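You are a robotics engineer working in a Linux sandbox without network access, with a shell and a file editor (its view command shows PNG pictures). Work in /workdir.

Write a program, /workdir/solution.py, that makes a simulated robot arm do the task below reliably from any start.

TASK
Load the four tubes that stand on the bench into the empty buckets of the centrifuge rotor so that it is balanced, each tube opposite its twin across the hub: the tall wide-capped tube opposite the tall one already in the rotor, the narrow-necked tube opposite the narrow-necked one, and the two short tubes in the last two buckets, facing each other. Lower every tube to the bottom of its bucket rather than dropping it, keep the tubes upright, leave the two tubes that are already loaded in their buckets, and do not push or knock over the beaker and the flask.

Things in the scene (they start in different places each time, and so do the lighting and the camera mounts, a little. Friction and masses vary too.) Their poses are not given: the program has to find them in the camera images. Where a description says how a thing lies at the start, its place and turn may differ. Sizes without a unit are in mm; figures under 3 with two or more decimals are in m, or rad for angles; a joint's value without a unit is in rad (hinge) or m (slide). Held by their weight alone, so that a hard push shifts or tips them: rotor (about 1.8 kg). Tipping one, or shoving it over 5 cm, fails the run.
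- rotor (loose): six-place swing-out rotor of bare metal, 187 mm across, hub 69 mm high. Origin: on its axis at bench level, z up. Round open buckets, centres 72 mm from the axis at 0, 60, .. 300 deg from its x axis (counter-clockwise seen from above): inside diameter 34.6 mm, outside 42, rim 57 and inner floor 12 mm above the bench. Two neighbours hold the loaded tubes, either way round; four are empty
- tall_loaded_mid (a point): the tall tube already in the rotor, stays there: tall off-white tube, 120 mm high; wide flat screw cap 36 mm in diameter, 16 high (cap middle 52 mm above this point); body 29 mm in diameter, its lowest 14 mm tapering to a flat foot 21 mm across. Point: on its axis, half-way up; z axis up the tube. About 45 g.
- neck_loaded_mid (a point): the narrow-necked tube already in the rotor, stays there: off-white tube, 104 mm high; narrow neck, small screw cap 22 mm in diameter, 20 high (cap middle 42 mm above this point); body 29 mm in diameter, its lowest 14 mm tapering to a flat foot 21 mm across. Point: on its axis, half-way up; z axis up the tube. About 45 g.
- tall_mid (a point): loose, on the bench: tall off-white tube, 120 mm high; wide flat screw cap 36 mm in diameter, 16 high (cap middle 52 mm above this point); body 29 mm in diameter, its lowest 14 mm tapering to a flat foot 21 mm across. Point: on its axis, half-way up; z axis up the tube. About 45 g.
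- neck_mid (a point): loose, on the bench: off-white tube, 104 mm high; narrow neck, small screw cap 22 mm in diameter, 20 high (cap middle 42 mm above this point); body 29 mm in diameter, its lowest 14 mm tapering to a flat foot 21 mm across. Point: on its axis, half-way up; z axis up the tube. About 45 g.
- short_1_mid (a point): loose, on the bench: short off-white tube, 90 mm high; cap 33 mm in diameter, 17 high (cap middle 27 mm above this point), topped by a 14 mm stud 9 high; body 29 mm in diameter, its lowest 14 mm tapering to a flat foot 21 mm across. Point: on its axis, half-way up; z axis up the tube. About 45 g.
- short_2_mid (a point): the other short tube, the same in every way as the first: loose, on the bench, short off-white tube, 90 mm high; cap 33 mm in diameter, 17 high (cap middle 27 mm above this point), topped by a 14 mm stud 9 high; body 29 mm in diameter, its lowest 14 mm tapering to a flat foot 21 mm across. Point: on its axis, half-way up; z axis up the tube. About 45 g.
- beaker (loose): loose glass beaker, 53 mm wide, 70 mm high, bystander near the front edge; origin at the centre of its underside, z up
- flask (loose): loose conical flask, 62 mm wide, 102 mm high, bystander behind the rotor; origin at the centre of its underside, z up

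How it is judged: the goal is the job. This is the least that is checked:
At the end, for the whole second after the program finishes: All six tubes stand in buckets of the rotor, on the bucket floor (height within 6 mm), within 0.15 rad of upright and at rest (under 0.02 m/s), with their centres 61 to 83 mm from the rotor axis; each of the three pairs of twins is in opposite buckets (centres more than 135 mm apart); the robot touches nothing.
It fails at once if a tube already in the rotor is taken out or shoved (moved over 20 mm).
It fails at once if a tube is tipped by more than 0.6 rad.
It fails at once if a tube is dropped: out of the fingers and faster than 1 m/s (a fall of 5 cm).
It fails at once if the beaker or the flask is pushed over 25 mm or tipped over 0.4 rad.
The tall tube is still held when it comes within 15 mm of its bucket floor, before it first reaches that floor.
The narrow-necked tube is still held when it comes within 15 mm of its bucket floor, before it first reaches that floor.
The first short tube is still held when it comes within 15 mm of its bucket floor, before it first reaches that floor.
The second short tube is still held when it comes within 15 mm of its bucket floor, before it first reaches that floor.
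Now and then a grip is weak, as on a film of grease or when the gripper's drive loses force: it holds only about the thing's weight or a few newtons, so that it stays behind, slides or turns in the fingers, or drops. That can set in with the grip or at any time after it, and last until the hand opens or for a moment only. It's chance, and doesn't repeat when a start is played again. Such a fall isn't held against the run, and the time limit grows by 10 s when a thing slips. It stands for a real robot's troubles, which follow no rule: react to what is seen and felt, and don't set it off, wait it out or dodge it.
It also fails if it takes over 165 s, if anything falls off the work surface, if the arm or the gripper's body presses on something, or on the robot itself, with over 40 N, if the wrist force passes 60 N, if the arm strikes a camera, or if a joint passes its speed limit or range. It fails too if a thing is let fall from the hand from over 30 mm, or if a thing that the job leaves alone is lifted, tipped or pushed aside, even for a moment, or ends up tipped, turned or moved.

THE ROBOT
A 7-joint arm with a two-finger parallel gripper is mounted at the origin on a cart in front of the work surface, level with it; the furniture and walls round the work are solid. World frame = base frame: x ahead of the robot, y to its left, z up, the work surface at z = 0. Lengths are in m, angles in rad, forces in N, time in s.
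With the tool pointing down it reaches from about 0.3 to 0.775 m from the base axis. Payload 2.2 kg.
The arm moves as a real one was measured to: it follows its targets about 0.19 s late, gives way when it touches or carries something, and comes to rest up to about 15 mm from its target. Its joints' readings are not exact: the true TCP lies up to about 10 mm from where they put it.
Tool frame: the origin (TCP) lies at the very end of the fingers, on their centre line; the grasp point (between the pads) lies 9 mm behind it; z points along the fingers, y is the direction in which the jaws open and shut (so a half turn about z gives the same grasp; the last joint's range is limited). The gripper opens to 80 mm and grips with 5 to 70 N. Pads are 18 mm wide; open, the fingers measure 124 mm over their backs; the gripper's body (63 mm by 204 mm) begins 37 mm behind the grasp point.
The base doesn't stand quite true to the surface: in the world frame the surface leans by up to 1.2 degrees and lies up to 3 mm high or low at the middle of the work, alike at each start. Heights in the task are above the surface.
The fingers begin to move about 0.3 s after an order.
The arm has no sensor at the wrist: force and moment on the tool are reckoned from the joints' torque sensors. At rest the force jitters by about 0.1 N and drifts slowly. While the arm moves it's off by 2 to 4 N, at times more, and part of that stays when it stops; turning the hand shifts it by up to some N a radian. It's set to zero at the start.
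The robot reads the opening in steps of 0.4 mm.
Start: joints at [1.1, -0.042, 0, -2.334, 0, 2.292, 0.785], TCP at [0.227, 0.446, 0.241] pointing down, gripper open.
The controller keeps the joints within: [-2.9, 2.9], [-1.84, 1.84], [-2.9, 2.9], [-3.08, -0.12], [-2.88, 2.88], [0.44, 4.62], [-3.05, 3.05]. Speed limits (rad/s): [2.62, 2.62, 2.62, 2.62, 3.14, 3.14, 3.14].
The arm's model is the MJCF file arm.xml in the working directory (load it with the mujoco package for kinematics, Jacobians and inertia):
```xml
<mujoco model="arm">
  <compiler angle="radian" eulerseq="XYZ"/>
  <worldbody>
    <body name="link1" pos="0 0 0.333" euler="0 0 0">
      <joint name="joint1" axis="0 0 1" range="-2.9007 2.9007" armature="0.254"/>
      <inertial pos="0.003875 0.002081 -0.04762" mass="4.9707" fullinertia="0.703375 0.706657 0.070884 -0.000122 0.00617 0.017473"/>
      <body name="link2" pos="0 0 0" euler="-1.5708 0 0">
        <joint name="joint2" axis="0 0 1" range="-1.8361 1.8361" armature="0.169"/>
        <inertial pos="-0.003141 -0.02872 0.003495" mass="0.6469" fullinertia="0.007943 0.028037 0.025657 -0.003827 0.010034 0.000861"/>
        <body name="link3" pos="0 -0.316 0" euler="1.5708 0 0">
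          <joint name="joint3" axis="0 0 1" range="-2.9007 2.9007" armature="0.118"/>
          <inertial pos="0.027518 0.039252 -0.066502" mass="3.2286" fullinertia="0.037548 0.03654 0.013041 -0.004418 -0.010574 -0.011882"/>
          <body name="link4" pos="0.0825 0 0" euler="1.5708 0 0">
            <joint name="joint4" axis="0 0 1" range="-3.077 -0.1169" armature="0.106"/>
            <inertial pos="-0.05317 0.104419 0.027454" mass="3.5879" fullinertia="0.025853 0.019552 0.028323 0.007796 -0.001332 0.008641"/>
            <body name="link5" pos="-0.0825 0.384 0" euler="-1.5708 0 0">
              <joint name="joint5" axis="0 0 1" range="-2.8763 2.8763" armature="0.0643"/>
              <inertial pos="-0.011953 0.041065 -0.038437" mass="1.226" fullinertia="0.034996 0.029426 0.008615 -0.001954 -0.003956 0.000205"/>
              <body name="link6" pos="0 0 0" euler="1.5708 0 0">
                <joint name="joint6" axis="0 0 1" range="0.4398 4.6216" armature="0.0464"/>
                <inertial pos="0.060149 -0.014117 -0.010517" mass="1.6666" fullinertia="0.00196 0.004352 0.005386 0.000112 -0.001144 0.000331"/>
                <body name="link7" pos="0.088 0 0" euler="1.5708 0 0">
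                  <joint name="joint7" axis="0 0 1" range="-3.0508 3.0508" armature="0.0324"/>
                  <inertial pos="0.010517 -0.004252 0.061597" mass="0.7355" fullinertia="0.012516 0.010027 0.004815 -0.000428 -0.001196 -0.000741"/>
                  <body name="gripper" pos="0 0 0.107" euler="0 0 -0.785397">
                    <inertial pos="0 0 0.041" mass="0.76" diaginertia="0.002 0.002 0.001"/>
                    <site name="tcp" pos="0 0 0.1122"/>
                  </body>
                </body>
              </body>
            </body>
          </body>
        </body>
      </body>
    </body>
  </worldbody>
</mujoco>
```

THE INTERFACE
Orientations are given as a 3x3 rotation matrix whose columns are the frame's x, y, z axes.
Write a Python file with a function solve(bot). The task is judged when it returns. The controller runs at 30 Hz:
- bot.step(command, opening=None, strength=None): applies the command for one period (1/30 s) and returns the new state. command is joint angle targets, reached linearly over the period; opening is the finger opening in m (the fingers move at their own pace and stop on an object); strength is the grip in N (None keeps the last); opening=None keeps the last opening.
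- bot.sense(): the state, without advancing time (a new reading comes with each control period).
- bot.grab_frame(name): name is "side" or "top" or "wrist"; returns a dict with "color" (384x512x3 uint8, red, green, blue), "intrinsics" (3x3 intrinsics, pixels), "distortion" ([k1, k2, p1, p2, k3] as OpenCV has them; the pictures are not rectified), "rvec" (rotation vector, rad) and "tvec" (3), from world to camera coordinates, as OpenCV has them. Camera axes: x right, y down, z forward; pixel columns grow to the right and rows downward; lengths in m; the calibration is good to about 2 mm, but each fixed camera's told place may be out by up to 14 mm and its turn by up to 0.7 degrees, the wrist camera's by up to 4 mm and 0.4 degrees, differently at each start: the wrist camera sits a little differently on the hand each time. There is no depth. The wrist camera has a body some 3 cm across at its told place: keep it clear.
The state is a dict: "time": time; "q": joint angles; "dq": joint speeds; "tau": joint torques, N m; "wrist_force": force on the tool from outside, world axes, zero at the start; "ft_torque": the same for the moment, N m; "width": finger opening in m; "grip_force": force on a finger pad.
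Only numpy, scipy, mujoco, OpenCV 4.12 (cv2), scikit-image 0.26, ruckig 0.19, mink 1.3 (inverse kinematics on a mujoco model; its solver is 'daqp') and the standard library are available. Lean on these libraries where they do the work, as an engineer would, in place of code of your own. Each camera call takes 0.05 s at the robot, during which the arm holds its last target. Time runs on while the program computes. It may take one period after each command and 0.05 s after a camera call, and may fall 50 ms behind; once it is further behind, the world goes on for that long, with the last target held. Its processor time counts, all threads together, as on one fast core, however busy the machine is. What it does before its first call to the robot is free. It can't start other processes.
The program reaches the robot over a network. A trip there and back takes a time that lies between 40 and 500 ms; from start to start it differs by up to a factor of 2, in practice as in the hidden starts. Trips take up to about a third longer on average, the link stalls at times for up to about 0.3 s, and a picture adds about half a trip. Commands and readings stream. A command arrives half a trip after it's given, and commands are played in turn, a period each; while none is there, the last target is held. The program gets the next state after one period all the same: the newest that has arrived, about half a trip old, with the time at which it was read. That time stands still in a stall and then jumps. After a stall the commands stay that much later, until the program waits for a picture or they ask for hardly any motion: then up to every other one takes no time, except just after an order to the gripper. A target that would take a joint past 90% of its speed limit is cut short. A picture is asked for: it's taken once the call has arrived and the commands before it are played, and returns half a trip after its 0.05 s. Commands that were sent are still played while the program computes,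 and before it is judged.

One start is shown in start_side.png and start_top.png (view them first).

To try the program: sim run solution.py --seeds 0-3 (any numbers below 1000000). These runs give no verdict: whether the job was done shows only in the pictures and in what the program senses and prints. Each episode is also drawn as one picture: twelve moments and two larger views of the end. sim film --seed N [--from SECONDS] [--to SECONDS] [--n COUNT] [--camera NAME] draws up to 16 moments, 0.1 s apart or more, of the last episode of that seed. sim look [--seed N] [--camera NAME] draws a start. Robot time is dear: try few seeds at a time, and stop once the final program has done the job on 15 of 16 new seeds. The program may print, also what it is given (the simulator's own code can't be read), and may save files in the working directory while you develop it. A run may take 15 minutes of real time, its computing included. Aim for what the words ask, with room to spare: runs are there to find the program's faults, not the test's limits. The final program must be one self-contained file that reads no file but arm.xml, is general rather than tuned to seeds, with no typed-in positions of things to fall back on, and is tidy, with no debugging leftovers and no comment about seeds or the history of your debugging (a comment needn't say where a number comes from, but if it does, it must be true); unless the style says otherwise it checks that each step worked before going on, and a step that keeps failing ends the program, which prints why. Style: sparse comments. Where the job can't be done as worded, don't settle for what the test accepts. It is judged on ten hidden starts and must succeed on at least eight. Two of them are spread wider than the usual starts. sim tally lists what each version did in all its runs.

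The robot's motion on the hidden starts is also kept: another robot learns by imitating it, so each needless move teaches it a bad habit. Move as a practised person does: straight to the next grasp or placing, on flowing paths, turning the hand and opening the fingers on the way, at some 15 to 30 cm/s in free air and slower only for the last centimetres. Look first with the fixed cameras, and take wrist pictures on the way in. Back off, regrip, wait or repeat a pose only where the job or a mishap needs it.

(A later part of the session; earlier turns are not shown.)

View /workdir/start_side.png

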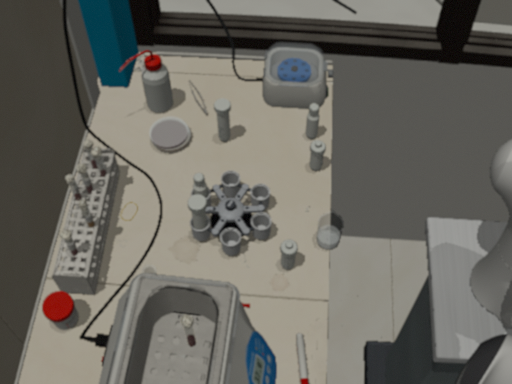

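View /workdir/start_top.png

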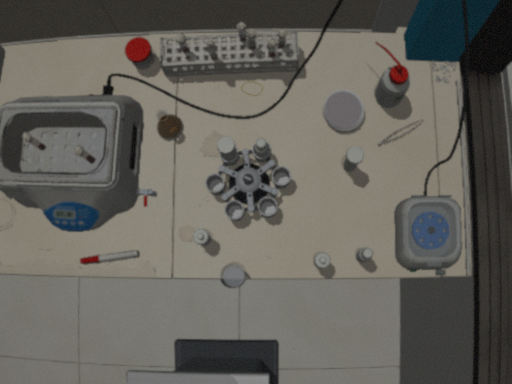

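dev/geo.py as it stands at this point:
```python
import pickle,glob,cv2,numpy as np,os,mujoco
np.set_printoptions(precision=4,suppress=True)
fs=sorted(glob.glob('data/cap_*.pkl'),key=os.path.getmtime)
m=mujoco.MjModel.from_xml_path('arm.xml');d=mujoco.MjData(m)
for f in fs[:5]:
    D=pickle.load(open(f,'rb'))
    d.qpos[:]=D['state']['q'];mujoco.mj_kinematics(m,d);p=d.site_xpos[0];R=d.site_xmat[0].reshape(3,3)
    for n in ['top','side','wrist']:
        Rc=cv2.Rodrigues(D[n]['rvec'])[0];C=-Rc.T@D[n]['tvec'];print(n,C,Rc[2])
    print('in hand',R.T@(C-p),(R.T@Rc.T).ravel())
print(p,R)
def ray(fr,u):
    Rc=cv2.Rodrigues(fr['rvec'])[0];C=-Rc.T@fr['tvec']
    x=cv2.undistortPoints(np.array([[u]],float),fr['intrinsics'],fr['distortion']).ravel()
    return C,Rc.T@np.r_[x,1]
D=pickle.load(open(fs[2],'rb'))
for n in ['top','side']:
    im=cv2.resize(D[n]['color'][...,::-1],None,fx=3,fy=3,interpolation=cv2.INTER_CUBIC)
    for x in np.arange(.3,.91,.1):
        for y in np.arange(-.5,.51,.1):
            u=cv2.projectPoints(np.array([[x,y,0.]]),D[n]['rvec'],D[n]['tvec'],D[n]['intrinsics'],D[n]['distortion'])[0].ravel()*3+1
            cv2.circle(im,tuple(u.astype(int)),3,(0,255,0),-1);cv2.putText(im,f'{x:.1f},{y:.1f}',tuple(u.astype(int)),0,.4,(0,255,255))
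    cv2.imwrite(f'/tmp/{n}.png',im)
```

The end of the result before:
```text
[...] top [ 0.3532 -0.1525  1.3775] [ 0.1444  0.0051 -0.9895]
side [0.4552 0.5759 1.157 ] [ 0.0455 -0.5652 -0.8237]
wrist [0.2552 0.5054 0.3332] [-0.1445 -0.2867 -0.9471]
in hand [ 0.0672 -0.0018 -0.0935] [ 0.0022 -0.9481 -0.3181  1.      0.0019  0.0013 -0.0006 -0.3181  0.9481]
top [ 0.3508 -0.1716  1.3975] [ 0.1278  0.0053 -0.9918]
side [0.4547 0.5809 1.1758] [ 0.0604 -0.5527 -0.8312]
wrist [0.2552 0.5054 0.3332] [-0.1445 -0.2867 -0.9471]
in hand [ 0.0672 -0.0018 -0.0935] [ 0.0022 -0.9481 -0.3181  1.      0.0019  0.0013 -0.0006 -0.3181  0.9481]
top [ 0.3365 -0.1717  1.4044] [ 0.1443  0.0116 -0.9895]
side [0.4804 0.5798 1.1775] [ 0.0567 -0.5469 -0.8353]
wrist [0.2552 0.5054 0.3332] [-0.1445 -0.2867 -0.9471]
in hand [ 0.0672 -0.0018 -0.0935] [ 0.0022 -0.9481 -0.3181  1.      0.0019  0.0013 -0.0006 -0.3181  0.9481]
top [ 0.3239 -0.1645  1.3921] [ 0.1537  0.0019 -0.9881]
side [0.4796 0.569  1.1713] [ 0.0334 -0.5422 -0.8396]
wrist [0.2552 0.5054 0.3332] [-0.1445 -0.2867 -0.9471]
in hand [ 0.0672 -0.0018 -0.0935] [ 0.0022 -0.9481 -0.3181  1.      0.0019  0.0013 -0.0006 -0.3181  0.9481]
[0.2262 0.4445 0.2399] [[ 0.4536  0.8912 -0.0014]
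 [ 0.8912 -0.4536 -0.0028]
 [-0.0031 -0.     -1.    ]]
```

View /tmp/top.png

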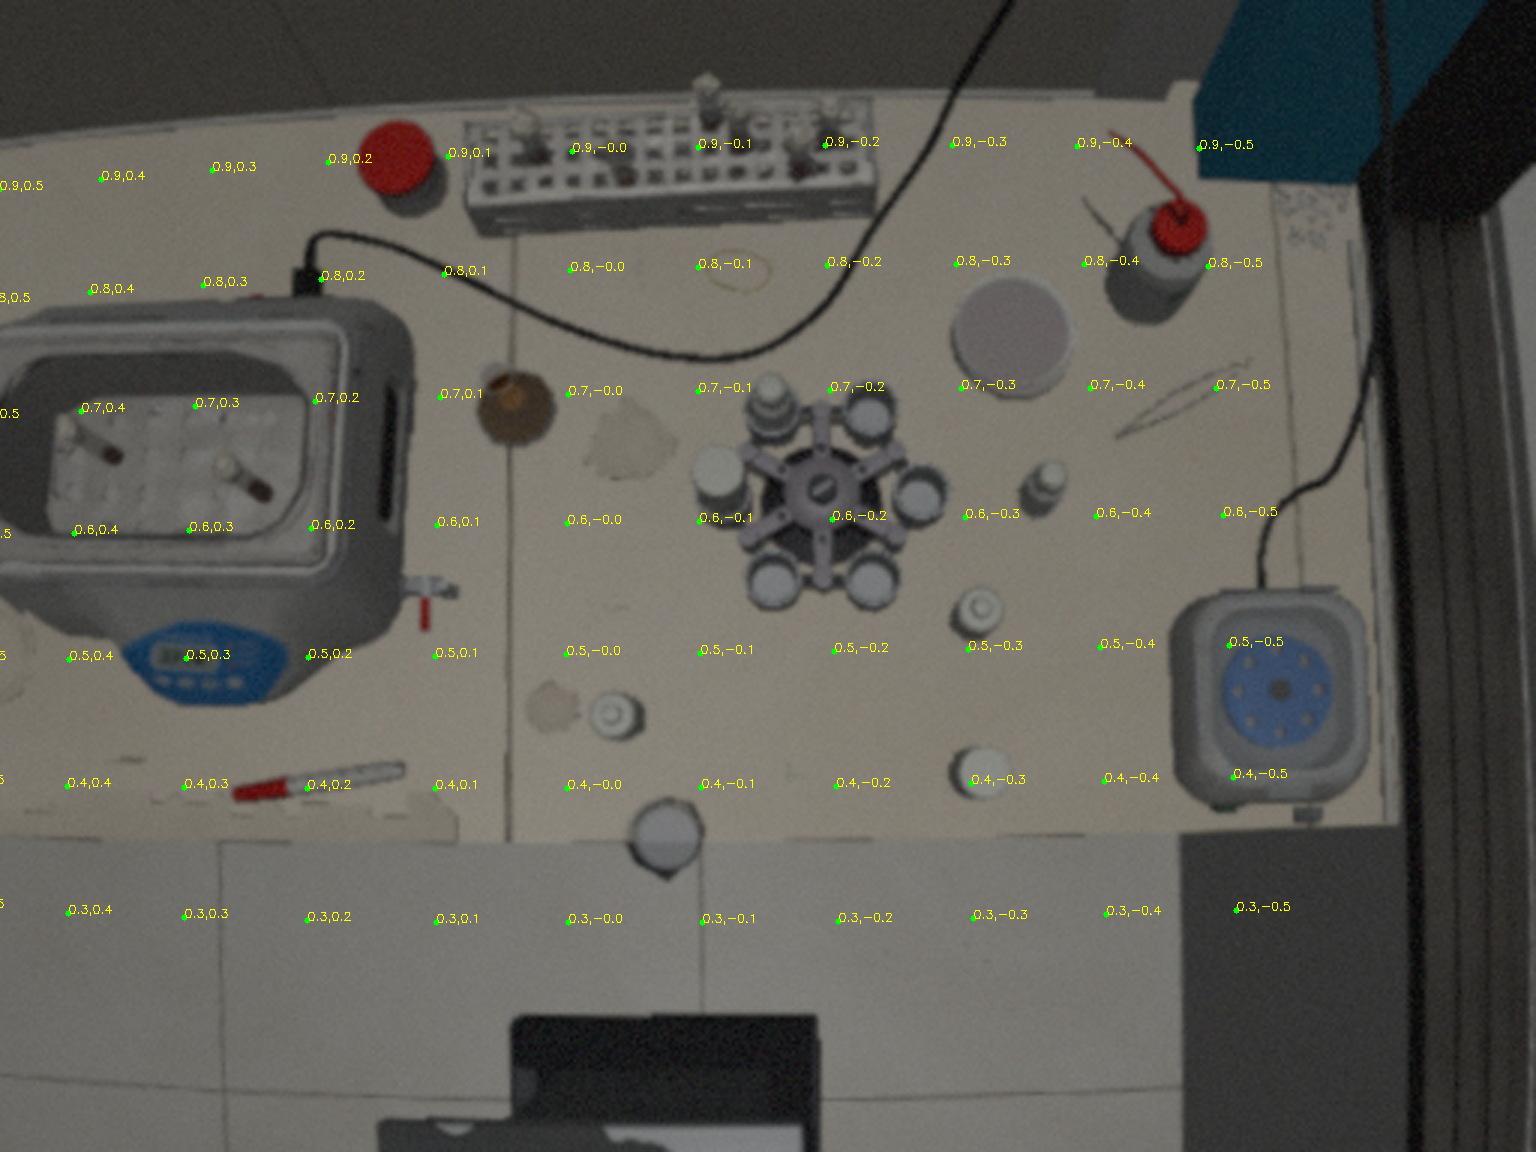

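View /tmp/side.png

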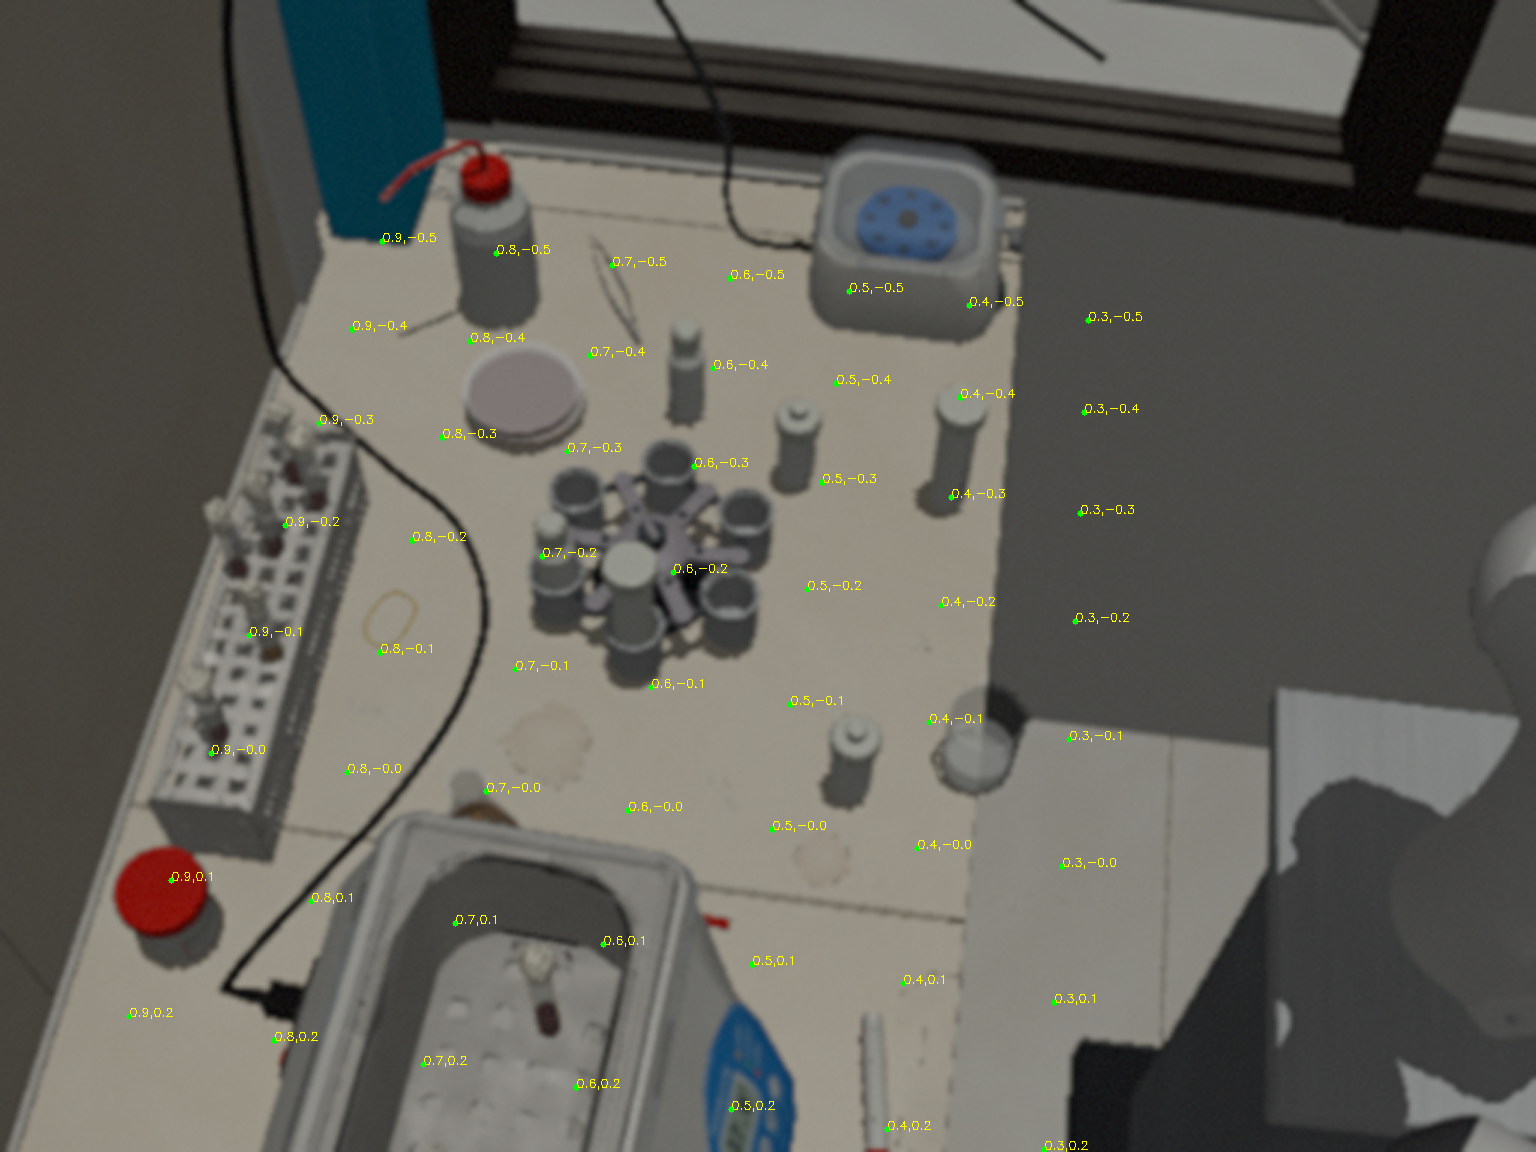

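```bash
cd /workdir; cat > dev/tri.py <<'E'
exec(open('dev/geo.py').read().split("for f in fs[:5]")[0])
def ray(fr,u):
    Rc=cv2.Rodrigues(fr['rvec'])[0];C=-Rc.T@fr['tvec']
    x=cv2.undistortPoints(np.array([[u]],float),fr['intrinsics'],fr['distortion']).ravel()
    return C,Rc.T@np.r_[x,1]
D=pickle.load(open(fs[2],'rb'))
for name,a,b in [('bath front',(340,562),(688,872)),('bath back',(340,330),(400,822)),('mini',(1280,690),(907,218)),('hub',(822,488),(652,530)),('tall',(985,773),(962,405)),('valve',(425,625),(727,923)),('bottle',(1180,228),(485,175)),('panel',(205,700),(790,1090)),('minicorner',(1195,620),(830,250))]:
    (c1,d1),(c2,d2)=ray(D['top'],(np.array(a)-1)/3),ray(D['side'],(np.array(b)-1)/3)
    s=np.linalg.lstsq(np.c_[d1,-d2],c2-c1,rcond=None)[0];print(name,c1+s[0]*d1,c2+s[1]*d2)
for f in fs:
    D=pickle.load(open(f,'rb'))
    print([np.round(np.median(np.abs(cv2.Sobel(D[n]['color'].astype('f4'),-1,1,0)/8),axis=(0,1)),2) for n in ['top','side','wrist']])
E
python dev/tri.py
cat > dev/vis.py <<'E'
import cv2, numpy as np
from scipy import ndimage
MM=1e-3
FOOT=[(10.5,0),(14.5,14)]
PROFILES={
 'tall':np.array(FOOT+[(14.5,104),(18,104),(18,120)])*MM,
 'neck':np.array(FOOT+[(14.5,72),(9,80),(9,84),(11,84),(11,104)])*MM,
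 'short':np.array(FOOT+[(14.5,63.5),(16.5,63.5),(16.5,80.5),(7,80.5),(7,90)])*MM}
BUCKET=np.array([(21,10),(21,57)])*MM
class View:
    def __init__(s,fr,soft=3.0):
        s.img=fr['color'];s.K=fr['intrinsics'];s.k1=fr['distortion'][0]
        s.R=cv2.Rodrigues(np.asarray(fr['rvec'],float))[0];s.eye=-s.R.T@np.ravel(fr['tvec'])
        im=cv2.GaussianBlur(s.img.astype(np.float32),(0,0),0.6)
        gx,gy=cv2.Scharr(im,-1,1,0,scale=1/32),cv2.Scharr(im,-1,0,1,scale=1/32)
        one=np.ones((1,3),np.float32)/3
        xx,yy,xy=[cv2.transform(a,one) for a in (gx*gx,gy*gy,gx*gy)]
        e=xx+yy
        den=0.5*e+0.5*np.sqrt(e*cv2.GaussianBlur(e,(0,0),2.0))+soft**2
        s.field=cv2.merge([(xx-yy)/den,2*xy/den])
    def project(s,P):
        c=(P-s.eye)@s.R.T
        n=c[...,:2]/c[...,2:]
        n=n*(1+s.k1*np.minimum((n*n).sum(-1,keepdims=True),1.0))
        return n*s.K[0,0]+s.K[:2,2]
    def normals(s,P,T):
        t=s.project(P+1e-4*T)-s.project(P)
        t/=np.linalg.norm(t,axis=-1,keepdims=True)+1e-12
        return np.stack([t[...,1],-t[...,0]],-1)
    def support(s,P,T,shifts):
        n=s.normals(P,T)
        w=np.c_[n[:,0]**2-n[:,1]**2,2*n[:,0]*n[:,1]].astype(np.float32)
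        uv=s.project(P[None]+shifts[:,None]).astype(np.float32)
        return cv2.remap(s.field,uv,None,cv2.INTER_LINEAR).reshape(len(shifts),-1)@w.ravel()/len(P)
def circle(c,r,step):
    a=np.linspace(0,2*np.pi,max(8,int(2*np.pi*r/step)),endpoint=False)
    u=np.c_[np.cos(a),np.sin(a),0*a]
    return c+r*u,np.c_[-u[:,1],u[:,0],0*a]
def hidden(P,eye,profile,base,margin=0.0006):
    out=np.zeros(len(P),bool)
    d=eye-P;d=d[:,:2]/d[:,2:];o=P-base
    for (r0,z0),(r1,z1) in zip(profile[:-1],profile[1:]):
        if z1>z0:
            lo,hi=np.maximum(z0-o[:,2],0),z1-o[:,2]
            h=np.clip(-(o[:,:2]*d).sum(1)/((d*d).sum(1)+1e-12),lo,hi)
            for h in (h,hi):
                r=r0+(r1-r0)*(h+o[:,2]-z0)/(z1-z0)
                out|=(hi>1e-4)&(np.linalg.norm(o[:,:2]+d*h[:,None],axis=1)<r-margin)
    return out
def outline(profile,base,eye,step):
    v=eye-base;az=np.arctan2(v[1],v[0]);Ps=[];Ts=[]
    for i,(r,z) in enumerate(profile):
        P,T=circle(base+[0,0,z],r,step)
        if i<len(profile)-1 and not (profile[i+1][1]==z and profile[i+1][0]<r):
            pass
        Ps.append(P);Ts.append(T)
    for (r0,z0),(r1,z1) in zip(profile[:-1],profile[1:]):
        if z1>z0:
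            c=(r0+(r1-r0)/(z1-z0)*(v[2]-z0))/np.hypot(*v[:2])
            if abs(c)<1:
                for a in (az+np.arccos(c),az-np.arccos(c)):
                    A,B=[base+[r*np.cos(a),r*np.sin(a),z] for r,z in ((r0,z0),(r1,z1))]
                    e=(eye-A)/np.linalg.norm(eye-A);n=int(np.linalg.norm(np.cross(B-A,e))/step)
                    Ps.append(A+(np.arange(n)[:,None]+.5)/max(n,1)*(B-A));Ts.append(np.tile((B-A)/np.linalg.norm(B-A),(n,1)))
    P,T=np.vstack(Ps),np.vstack(Ts);k=~hidden(P,eye,profile,base,0.0002)
    return P[k],T[k]
STEP=0.003
GX,GY=np.arange(.33,.75,STEP),np.arange(-.48,.15,STEP)
GRID=np.stack(np.meshgrid(GX,GY,[0.],indexing='ij'),-1)[:,:,0]
def sweep(view,model,tile=35):
    out=np.zeros(GRID.shape[:2],np.float32)
    for i in range(0,len(GX),tile):
        for j in range(0,len(GY),tile):
            g=GRID[i:i+tile,j:j+tile];c=g.mean((0,1))
            out[i:i+tile,j:j+tile]=view.support(*model(c),(g-c).reshape(-1,3)).reshape(g.shape[:2])
    return out
def rim(c,step):
    a,b=circle(c+[0,0,.057],.0215,step),circle(c+[0,0,.057],.0168,step)
    return np.vstack([a[0],b[0]]),np.vstack([a[1],b[1]])
def find_rotor(view):
    m=sweep(view,lambda c:rim(c,.008));best=(-9,)
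    for th in np.radians(np.arange(0,60,2)):
        tot=0
        for k in range(6):
            a=th+k*np.pi/3
            tot=tot+cv2.warpAffine(m,np.array([[1,0,-.072*np.sin(a)/STEP],[0,1,-.072*np.cos(a)/STEP]]),m.shape[::-1])
        i=np.unravel_index(tot.argmax(),tot.shape)
        if tot[i]/6>best[0]:best=(tot[i]/6,GRID[i],th)
    return best
E
cat > dev/t1.py <<'E'
import sys,time;sys.path.insert(0,'dev')
from vis import *
import pickle,glob,os
np.set_printoptions(precision=3,suppress=True)
fs=sorted(glob.glob('data/cap_*.pkl'),key=os.path.getmtime)
ims=[]
for f in fs:
    D=pickle.load(open(f,'rb'));t=time.time()
    V=[View(D[n],2.0) for n in ('top','side')]
    r=[find_rotor(v) for v in V];t1=time.time()
    V[1].eye=V[1].eye+r[0][1]-r[1][1]
    M={k:[ndimage.maximum_filter(sweep(v,lambda c:outline(p,c,v.eye,.006)),s) for v,s in zip(V,(1,3))] for k,p in PROFILES.items()}
    print(f,r,round(t1-t,2),round(time.time()-t1,2))
    S=np.array([(a+b)/2 for a,b in M.values()]);S[:,np.linalg.norm(GRID-r[0][1],axis=-1)<.1]=0
    im=[cv2.resize(v.img[...,::-1],None,fx=1.5,fy=1.5) for v in V]
    for n in range(7):
        k,i,j=np.unravel_index(S.argmax(),S.shape);name=list(M)[k]
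        near=np.linalg.norm(GRID-GRID[i,j],axis=-1)<.035
        print('   ',name,GRID[i,j,:2],np.array([S[k,i,j],M[name][0][i,j],M[name][1][i,j]]),S[:,near].max(1))
        S[:,near]=0
        for v,I in zip(V,im): cv2.putText(I,f'{n}{name[0]}',tuple((v.project(GRID[i,j])*1.5).astype(int)),0,.5,(0,255,0) if n<4 else (0,0,255))
    ims.append(im[0][105:465,180:660])
cv2.imwrite('/tmp/m.png',np.vstack([np.hstack(ims[i:i+4]) for i in range(0,16,4)]))
E
python dev/t1.py
```

View /tmp/m.png

```text
bath front [0.5423 0.128  0.1939] [0.5362 0.1287 0.1931]
bath back [0.697  0.1298 0.208 ] [0.701  0.1296 0.2091]
mini [ 0.4595 -0.519   0.0744] [ 0.4596 -0.519   0.0744]
hub [ 0.6116 -0.1916  0.0636] [ 0.6133 -0.1917  0.0639]
tall [ 0.4032 -0.2992  0.113 ] [ 0.4038 -0.2993  0.113 ]
valve [0.5169 0.0974 0.056 ] [0.5177 0.0973 0.0561]
bottle [ 0.7822 -0.4473  0.1434] [ 0.7844 -0.4474  0.1442]
panel [0.4551 0.2345 0.1508] [0.4634 0.2335 0.1512]
minicorner [ 0.5086 -0.4532  0.0943] [ 0.516  -0.4539  0.0953]
[array([0.75, 0.75, 0.75], dtype=float32), array([0.38, 0.38, 0.38], dtype=float32), array([0.62, 0.62, 0.62], dtype=float32)]
[array([0.75, 0.75, 0.75], dtype=float32), array([0.38, 0.38, 0.38], dtype=float32), array([0.62, 0.62, 0.62], dtype=float32)]
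[array([0.75, 0.75, 0.75], dtype=float32), array([0.38, 0.38, 0.38], dtype=float32), array([0.62, 0.62, 0.62], dtype=float32)]
[array([0.75, 0.75, 0.75], dtype=float32), array([0.38, 0.38, 0.38], dtype=float32), array([0.62, 0.62, 0.62], dtype=float32)]
[array([0.75, 0.75, 0.75], dtype=float32), array([0.38, 0.38, 0.38], dtype=float32), array([0.62, 0.62, 0.62], dtype=float32)]
[array([0.75, 0.75, 0.75], dtype=float32), array([0.38, 0.38, 0.38], dtype=float32), array([0.62, 0.62, 0.62], dtype=float32)]
[array([0.75, 0.75, 0.75], dtype=float32), array([0.38, 0.38, 0.38], dtype=float32), array([0.62, 0.62, 0.62], dtype=float32)]
[array([0.75, 0.75, 0.75], dtype=float32), array([0.38, 0.38, 0.38], dtype=float32), array([0.62, 0.62, 0.62], dtype=float32)]
[array([0.75, 0.75, 0.75], dtype=float32), array([0.38, 0.38, 0.38], dtype=float32), array([0.62, 0.62, 0.62], dtype=float32)]
[array([0.75, 0.75, 0.75], dtype=float32), array([0.38, 0.38, 0.38], dtype=float32), array([0.62, 0.62, 0.62], dtype=float32)]
[array([0.75, 0.75, 0.75], dtype=float32), array([0.38, 0.38, 0.38], dtype=float32), array([0.62, 0.62, 0.62], dtype=float32)]
[array([0.75, 0.75, 0.75], dtype=float32), array([0.38, 0.38, 0.38], dtype=float32), array([0.62, 0.62, 0.62], dtype=float32)]
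[array([0.75, 0.75, 0.75], dtype=float32), array([0.38, 0.38, 0.38], dtype=float32), array([0.62, 0.62, 0.62], dtype=float32)]
[array([0.75, 0.75, 0.75], dtype=float32), array([0.38, 0.38, 0.38], dtype=float32), array([0.62, 0.62, 0.62], dtype=float32)]
[array([0.75, 0.75, 0.75], dtype=float32), array([0.38, 0.38, 0.38], dtype=float32), array([0.62, 0.62, 0.62], dtype=float32)]
[array([0.75, 0.75, 0.75], dtype=float32), array([0.38, 0.38, 0.38], dtype=float32), array([0.62, 0.62, 0.62], dtype=float32)]
data/cap_9d26aa.pkl [(np.float32(0.5516734), array([ 0.504, -0.177,  0.   ]), np.float64(0.7330382858376184)), (np.float32(0.5823845), array([ 0.513, -0.198,  0.   ]), np.float64(0.7330382858376184))] 0.2 0.76
    tall [ 0.513 -0.045] [0.634 0.62  0.649] [0.634 0.361 0.314]
    neck [ 0.615 -0.303] [0.585 0.567 0.604] [0.354 0.585 0.459]
    short [ 0.39  -0.273] [0.57  0.622 0.519] [0.55  0.459 0.57 ]
    short [ 0.453 -0.312] [0.458 0.451 0.465] [0.358 0.412 0.458]
    tall [ 0.366 -0.078] [0.383 0.594 0.172] [0.383 0.381 0.319]
    tall [ 0.48  -0.033] [0.319 0.376 0.261] [0.319 0.275 0.275]
    tall [ 0.366 -0.024] [0.306 0.271 0.34 ] [0.306 0.24  0.256]
data/cap_2c7b48.pkl [(np.float32(0.5837583), array([ 0.537, -0.144,  0.   ]), np.float64(0.10471975511965978)), (np.float32(0.59817594), array([ 0.522, -0.126,  0.   ]), np.float64(0.10471975511965978))] 0.19 0.83
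    tall [ 0.489 -0.3  ] [0.612 0.68  0.544] [0.612 0.395 0.4  ]
    short [ 0.408 -0.309] [0.593 0.617 0.568] [0.576 0.586 0.593]
    short [ 0.579 -0.288] [0.567 0.567 0.568] [0.459 0.544 0.567]
    neck [0.486 0.003] [0.512 0.305 0.719] [0.436 0.512 0.501]
    tall [ 0.381 -0.081] [0.405 0.732 0.078] [0.405 0.392 0.356]
    tall [ 0.384 -0.03 ] [0.295 0.236 0.354] [0.295 0.215 0.262]
    neck [ 0.507 -0.24 ] [0.286 0.175 0.397] [0.16  0.286 0.207]
data/cap_f50aa3.pkl [(np.float32(0.57904905), array([ 0.606, -0.192,  0.   ]), np.float64(0.5235987755982988)), (np.float32(0.6153288), array([ 0.612, -0.186,  0.   ]), np.float64(0.5235987755982988))] 0.19 0.91
    neck [ 0.612 -0.354] [0.642 0.627 0.658] [0.444 0.642 0.566]
    tall [ 0.402 -0.3  ] [0.619 0.625 0.613] [0.619 0.475 0.452]
    neck [ 0.447 -0.039] [0.579 0.582 0.577] [0.467 0.579 0.567]
    neck [ 0.519 -0.3  ] [0.575 0.608 0.542] [0.558 0.575 0.558]
    tall [ 0.363 -0.084] [ 0.4    0.827 -0.026] [0.4   0.347 0.375]
    tall [0.453 0.003] [0.349 0.386 0.313] [0.349 0.258 0.299]
    neck [ 0.375 -0.033] [0.286 0.252 0.319] [0.228 0.286 0.276]
data/cap_56d485.pkl [(np.float32(0.5412025), array([ 0.567, -0.189,  0.   ]), np.float64(0.5934119456780721)), (np.float32(0.49431327), array([ 0.573, -0.168,  0.   ]), np.float64(0.5934119456780721))] 0.26 0.94
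    tall [ 0.489 -0.354] [0.743 0.768 0.718] [0.743 0.448 0.5  ]
    neck [ 0.408 -0.261] [0.625 0.666 0.584] [0.541 0.625 0.581]
    neck [ 0.6   -0.381] [0.533 0.596 0.47 ] [0.397 0.533 0.508]
    neck [0.459 0.024] [0.504 0.407 0.601] [0.403 0.504 0.442]
    tall [ 0.366 -0.063] [0.403 0.545 0.261] [0.403 0.312 0.345]
    neck [ 0.402 -0.297] [0.342 0.57  0.114] [0.252 0.342 0.311]
    tall [ 0.384 -0.009] [0.327 0.252 0.402] [0.327 0.207 0.209]
data/cap_f61bf5.pkl [(np.float32(0.51798326), array([ 0.513, -0.051,  0.   ]), np.float64(0.767944870877505)), (np.float32(0.5780565), array([ 0.516, -0.048,  0.   ]), np.float64(0.767944870877505))] 0.28 1.02
    tall [ 0.63  -0.327] [0.626 0.525 0.726] [0.626 0.465 0.391]
    neck [ 0.444 -0.321] [0.58  0.515 0.644] [0.453 0.58  0.558]
    neck [0.438 0.051] [0.52  0.499 0.542] [0.419 0.52  0.502]
    short [ 0.534 -0.252] [0.505 0.497 0.512] [0.459 0.503 0.505]
    tall [ 0.372 -0.093] [0.41  0.698 0.121] [0.41  0.325 0.35 ]
    tall [ 0.378 -0.042] [0.322 0.345 0.298] [0.322 0.241 0.254]
    neck [0.555 0.102] [0.27  0.248 0.292] [0.211 0.27  0.236]
data/cap_4e9500.pkl [(np.float32(0.55165), array([ 0.534, -0.105,  0.   ]), np.float64(0.4886921905584123)), (np.float32(0.6116829), array([ 0.543, -0.102,  0.   ]), np.float64(0.5235987755982988))] 0.3 1.09
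    neck [ 0.594 -0.261] [0.666 0.628 0.705] [0.472 0.666 0.578]
    neck [ 0.405 -0.315] [0.537 0.53  0.544] [0.481 0.537 0.523]
    neck [ 0.537 -0.309] [0.532 0.543 0.52 ] [0.493 0.532 0.488]
    tall [0.564 0.066] [0.42  0.528 0.312] [0.42  0.331 0.255]
    tall [ 0.369 -0.06 ] [0.4   0.619 0.182] [0.4   0.324 0.357]
    tall [0.369 0.   ] [0.299 0.212 0.386] [0.299 0.232 0.223]
    tall [0.546 0.099] [0.295 0.227 0.362] [0.295 0.281 0.252]
data/cap_5fe789.pkl [(np.float32(0.44527903), array([ 0.501, -0.177,  0.   ]), np.float64(0.2792526803190927)), (np.float32(0.57910967), array([ 0.507, -0.162,  0.   ]), np.float64(0.24434609527920614))] 0.29 1.09
    neck [ 0.549 -0.348] [0.576 0.518 0.634] [0.394 0.576 0.498]
    tall [ 0.585 -0.021] [0.559 0.511 0.608] [0.559 0.484 0.39 ]
    short [ 0.408 -0.363] [0.508 0.428 0.587] [0.434 0.474 0.508]
    neck [ 0.582 -0.282] [0.395 0.492 0.298] [0.372 0.395 0.381]
    neck [ 0.372 -0.069] [0.379 0.361 0.397] [0.339 0.379 0.323]
    neck [ 0.372 -0.384] [0.322 0.27  0.375] [0.216 0.322 0.233]
    tall [ 0.375 -0.024] [0.296 0.222 0.371] [0.296 0.272 0.24 ]
data/cap_ead18d.pkl [(np.float32(0.5564149), array([ 0.555, -0.066,  0.   ]), np.float64(0.3839724354387525)), (np.float32(0.5952788), array([ 0.555, -0.06 ,  0.   ]), np.float64(0.3839724354387525))] 0.3 1.12
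    tall [ 0.582 -0.288] [0.602 0.531 0.673] [0.602 0.421 0.419]
    tall [ 0.39  -0.336] [0.599 0.575 0.623] [0.599 0.571 0.534]
    short [ 0.489 -0.366] [0.518 0.435 0.6  ] [0.399 0.471 0.518]
    short [0.465 0.078] [0.494 0.478 0.51 ] [0.43  0.483 0.494]
    tall [ 0.378 -0.093] [0.372 0.544 0.2  ] [0.372 0.321 0.31 ]
    tall [ 0.378 -0.024] [0.289 0.198 0.38 ] [0.289 0.234 0.248]
    tall [0.492 0.015] [0.289 0.133 0.445] [0.289 0.174 0.23 ]
data/cap_c2a3be.pkl [(np.float32(0.5947228), array([ 0.546, -0.219,  0.   ]), np.float64(0.767944870877505)), (np.float32(0.603548), array([ 0.543, -0.231,  0.   ]), np.float64(0.767944870877505))] 0.29 1.08
    neck [ 0.462 -0.039] [0.678 0.604 0.751] [0.581 0.678 0.598]
    tall [ 0.534 -0.396] [0.635 0.639 0.632] [0.635 0.504 0.442]
    neck [ 0.486 -0.339] [0.562 0.614 0.51 ] [0.5   0.562 0.514]
    short [ 0.378 -0.279] [0.557 0.697 0.418] [0.436 0.548 0.557]
    neck [ 0.372 -0.084] [0.372 0.384 0.36 ] [0.332 0.372 0.288]
    tall [ 0.375 -0.036] [0.327 0.221 0.433] [0.327 0.261 0.2  ]
    neck [ 0.528 -0.357] [0.294 0.277 0.312] [0.198 0.294 0.26 ]
data/cap_9c71ba.pkl [(np.float32(0.51200986), array([ 0.543, -0.114,  0.   ]), np.float64(0.6981317007977318)), (np.float32(0.582255), array([ 0.528, -0.096,  0.   ]), np.float64(0.6981317007977318))] 0.3 1.14
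    short [ 0.411 -0.153] [0.619 0.635 0.602] [0.521 0.544 0.619]
    tall [ 0.621 -0.327] [0.601 0.559 0.643] [0.601 0.467 0.361]
    neck [0.555 0.054] [0.513 0.597 0.429] [0.275 0.513 0.401]
    neck [ 0.564 -0.348] [0.468 0.56  0.376] [0.37  0.468 0.403]
    tall [0.624 0.027] [0.377 0.523 0.231] [0.377 0.315 0.284]
    tall [ 0.372 -0.072] [0.375 0.451 0.298] [0.375 0.344 0.299]
    tall [ 0.444 -0.096] [0.375 0.605 0.144] [0.375 0.247 0.303]
data/cap_1402e0.pkl [(np.float32(0.51460093), array([ 0.609, -0.183,  0.   ]), np.float64(0.9075712110370514)), (np.float32(0.56651163), array([ 0.615, -0.168,  0.   ]), np.float64(0.9424777960769379))] 0.29 1.1
    tall [0.537 0.039] [0.591 0.682 0.501] [0.591 0.405 0.34 ]
    neck [ 0.438 -0.237] [0.539 0.701 0.377] [0.458 0.539 0.511]
    neck [ 0.576 -0.396] [0.501 0.493 0.509] [0.345 0.501 0.399]
    neck [ 0.6  -0.33] [0.454 0.6   0.309] [0.41  0.454 0.417]
    neck [ 0.348 -0.072] [0.344 0.326 0.362] [0.299 0.344 0.343]
    tall [ 0.642 -0.045] [0.262 0.236 0.288] [0.262 0.206 0.165]
    short [ 0.633 -0.003] [0.255 0.255 0.256] [0.23  0.233 0.255]
data/cap_0e6ebc.pkl [(np.float32(0.55919766), array([ 0.537, -0.084,  0.   ]), np.float64(0.17453292519943295)), (np.float32(0.49734905), array([ 0.573, -0.087,  0.   ]), np.float64(0.20943951023931956))] 0.28 1.08
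    tall [ 0.501 -0.291] [0.555 0.557 0.552] [0.555 0.305 0.302]
    short [ 0.381 -0.375] [0.511 0.495 0.527] [0.335 0.411 0.511]
    neck [0.417 0.   ] [0.479 0.442 0.516] [0.334 0.479 0.413]
    tall [ 0.375 -0.177] [0.467 0.762 0.173] [0.467 0.274 0.308]
    short [ 0.561 -0.39 ] [0.431 0.449 0.412] [0.376 0.406 0.431]
    tall [ 0.357 -0.09 ] [0.346 0.571 0.121] [0.346 0.34  0.3  ]
    tall [ 0.36  -0.021] [0.342 0.363 0.322] [0.342 0.308 0.312]
data/cap_169f39.pkl [(np.float32(0.56444615), array([ 0.549, -0.045,  0.   ]), np.float64(0.10471975511965978)), (np.float32(0.59443253), array([ 0.552, -0.048,  0.   ]), np.float64(0.10471975511965978))] 0.27 1.06
    tall [ 0.408 -0.138] [0.625 0.771 0.48 ] [0.625 0.558 0.589]
    neck [ 0.525 -0.36 ] [0.601 0.501 0.702] [0.382 0.601 0.543]
    tall [0.453 0.084] [0.578 0.491 0.664] [0.578 0.456 0.396]
    neck [ 0.597 -0.387] [0.519 0.527 0.51 ] [0.469 0.519 0.5  ]
    tall [ 0.375 -0.063] [0.387 0.646 0.128] [0.387 0.297 0.357]
    neck [ 0.519 -0.141] [0.289 0.083 0.494] [0.175 0.289 0.208]
    tall [ 0.378 -0.009] [0.287 0.263 0.311] [0.287 0.213 0.213]
data/cap_9904ef.pkl [(np.float32(0.5123349), array([ 0.615, -0.105,  0.   ]), np.float64(0.5934119456780721)), (np.float32(0.62167895), array([ 0.594, -0.117,  0.   ]), np.float64(0.5934119456780721))] 0.29 1.07
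    tall [ 0.549 -0.255] [0.692 0.711 0.672] [0.692 0.436 0.431]
    tall [ 0.45  -0.234] [0.611 0.793 0.429] [0.611 0.606 0.603]
    neck [0.435 0.015] [0.609 0.684 0.535] [0.42  0.609 0.537]
    neck [ 0.501 -0.309] [0.567 0.709 0.425] [0.46  0.567 0.542]
    neck [ 0.387 -0.06 ] [0.376 0.425 0.327] [0.355 0.376 0.365]
    short [ 0.507 -0.255] [0.357 0.453 0.262] [0.351 0.282 0.357]
    tall [ 0.525 -0.15 ] [0.31  0.492 0.128] [0.31 0.13 0.16]
data/cap_63c27e.pkl [(np.float32(0.56945235), array([ 0.555, -0.15 ,  0.   ]), np.float64(0.17453292519943295)), (np.float32(0.54099905), array([ 0.57 , -0.165,  0.   ]), np.float64(0.17453292519943295))] 0.28 1.06
    tall [ 0.372 -0.279] [0.596 0.721 0.471] [0.596 0.381 0.439]
    neck [0.471 0.   ] [0.571 0.695 0.446] [0.513 0.571 0.563]
    neck [ 0.498 -0.348] [0.521 0.433 0.609] [0.32  0.521 0.397]
    neck [ 0.54  -0.285] [0.511 0.682 0.341] [0.365 0.511 0.499]
    tall [ 0.396 -0.249] [0.49  0.72  0.261] [0.49  0.432 0.439]
    tall [ 0.372 -0.057] [0.429 0.791 0.067] [0.429 0.333 0.377]
    neck [0.549 0.12 ] [0.27  0.191 0.349] [0.247 0.27  0.206]
data/cap_d9e418.pkl [(np.float32(0.5762541), array([ 0.525, -0.081,  0.   ]), np.float64(0.2792526803190927)), (np.float32(0.5967634), array([ 0.519, -0.078,  0.   ]), np.float64(0.2792526803190927))] 0.28 1.08
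    neck [0.495 0.036] [0.65  0.586 0.715] [0.49  0.65  0.512]
    tall [ 0.42  -0.252] [0.59  0.714 0.467] [0.59  0.525 0.494]
    tall [ 0.426 -0.288] [0.556 0.484 0.627] [0.556 0.401 0.37 ]
    short [ 0.528 -0.294] [0.5   0.484 0.516] [0.445 0.483 0.5  ]
    neck [ 0.612 -0.255] [0.489 0.493 0.486] [0.446 0.489 0.466]
    tall [ 0.357 -0.066] [0.365 0.402 0.327] [0.365 0.287 0.284]
    tall [0.543 0.018] [0.343 0.081 0.605] [0.343 0.203 0.244]
```

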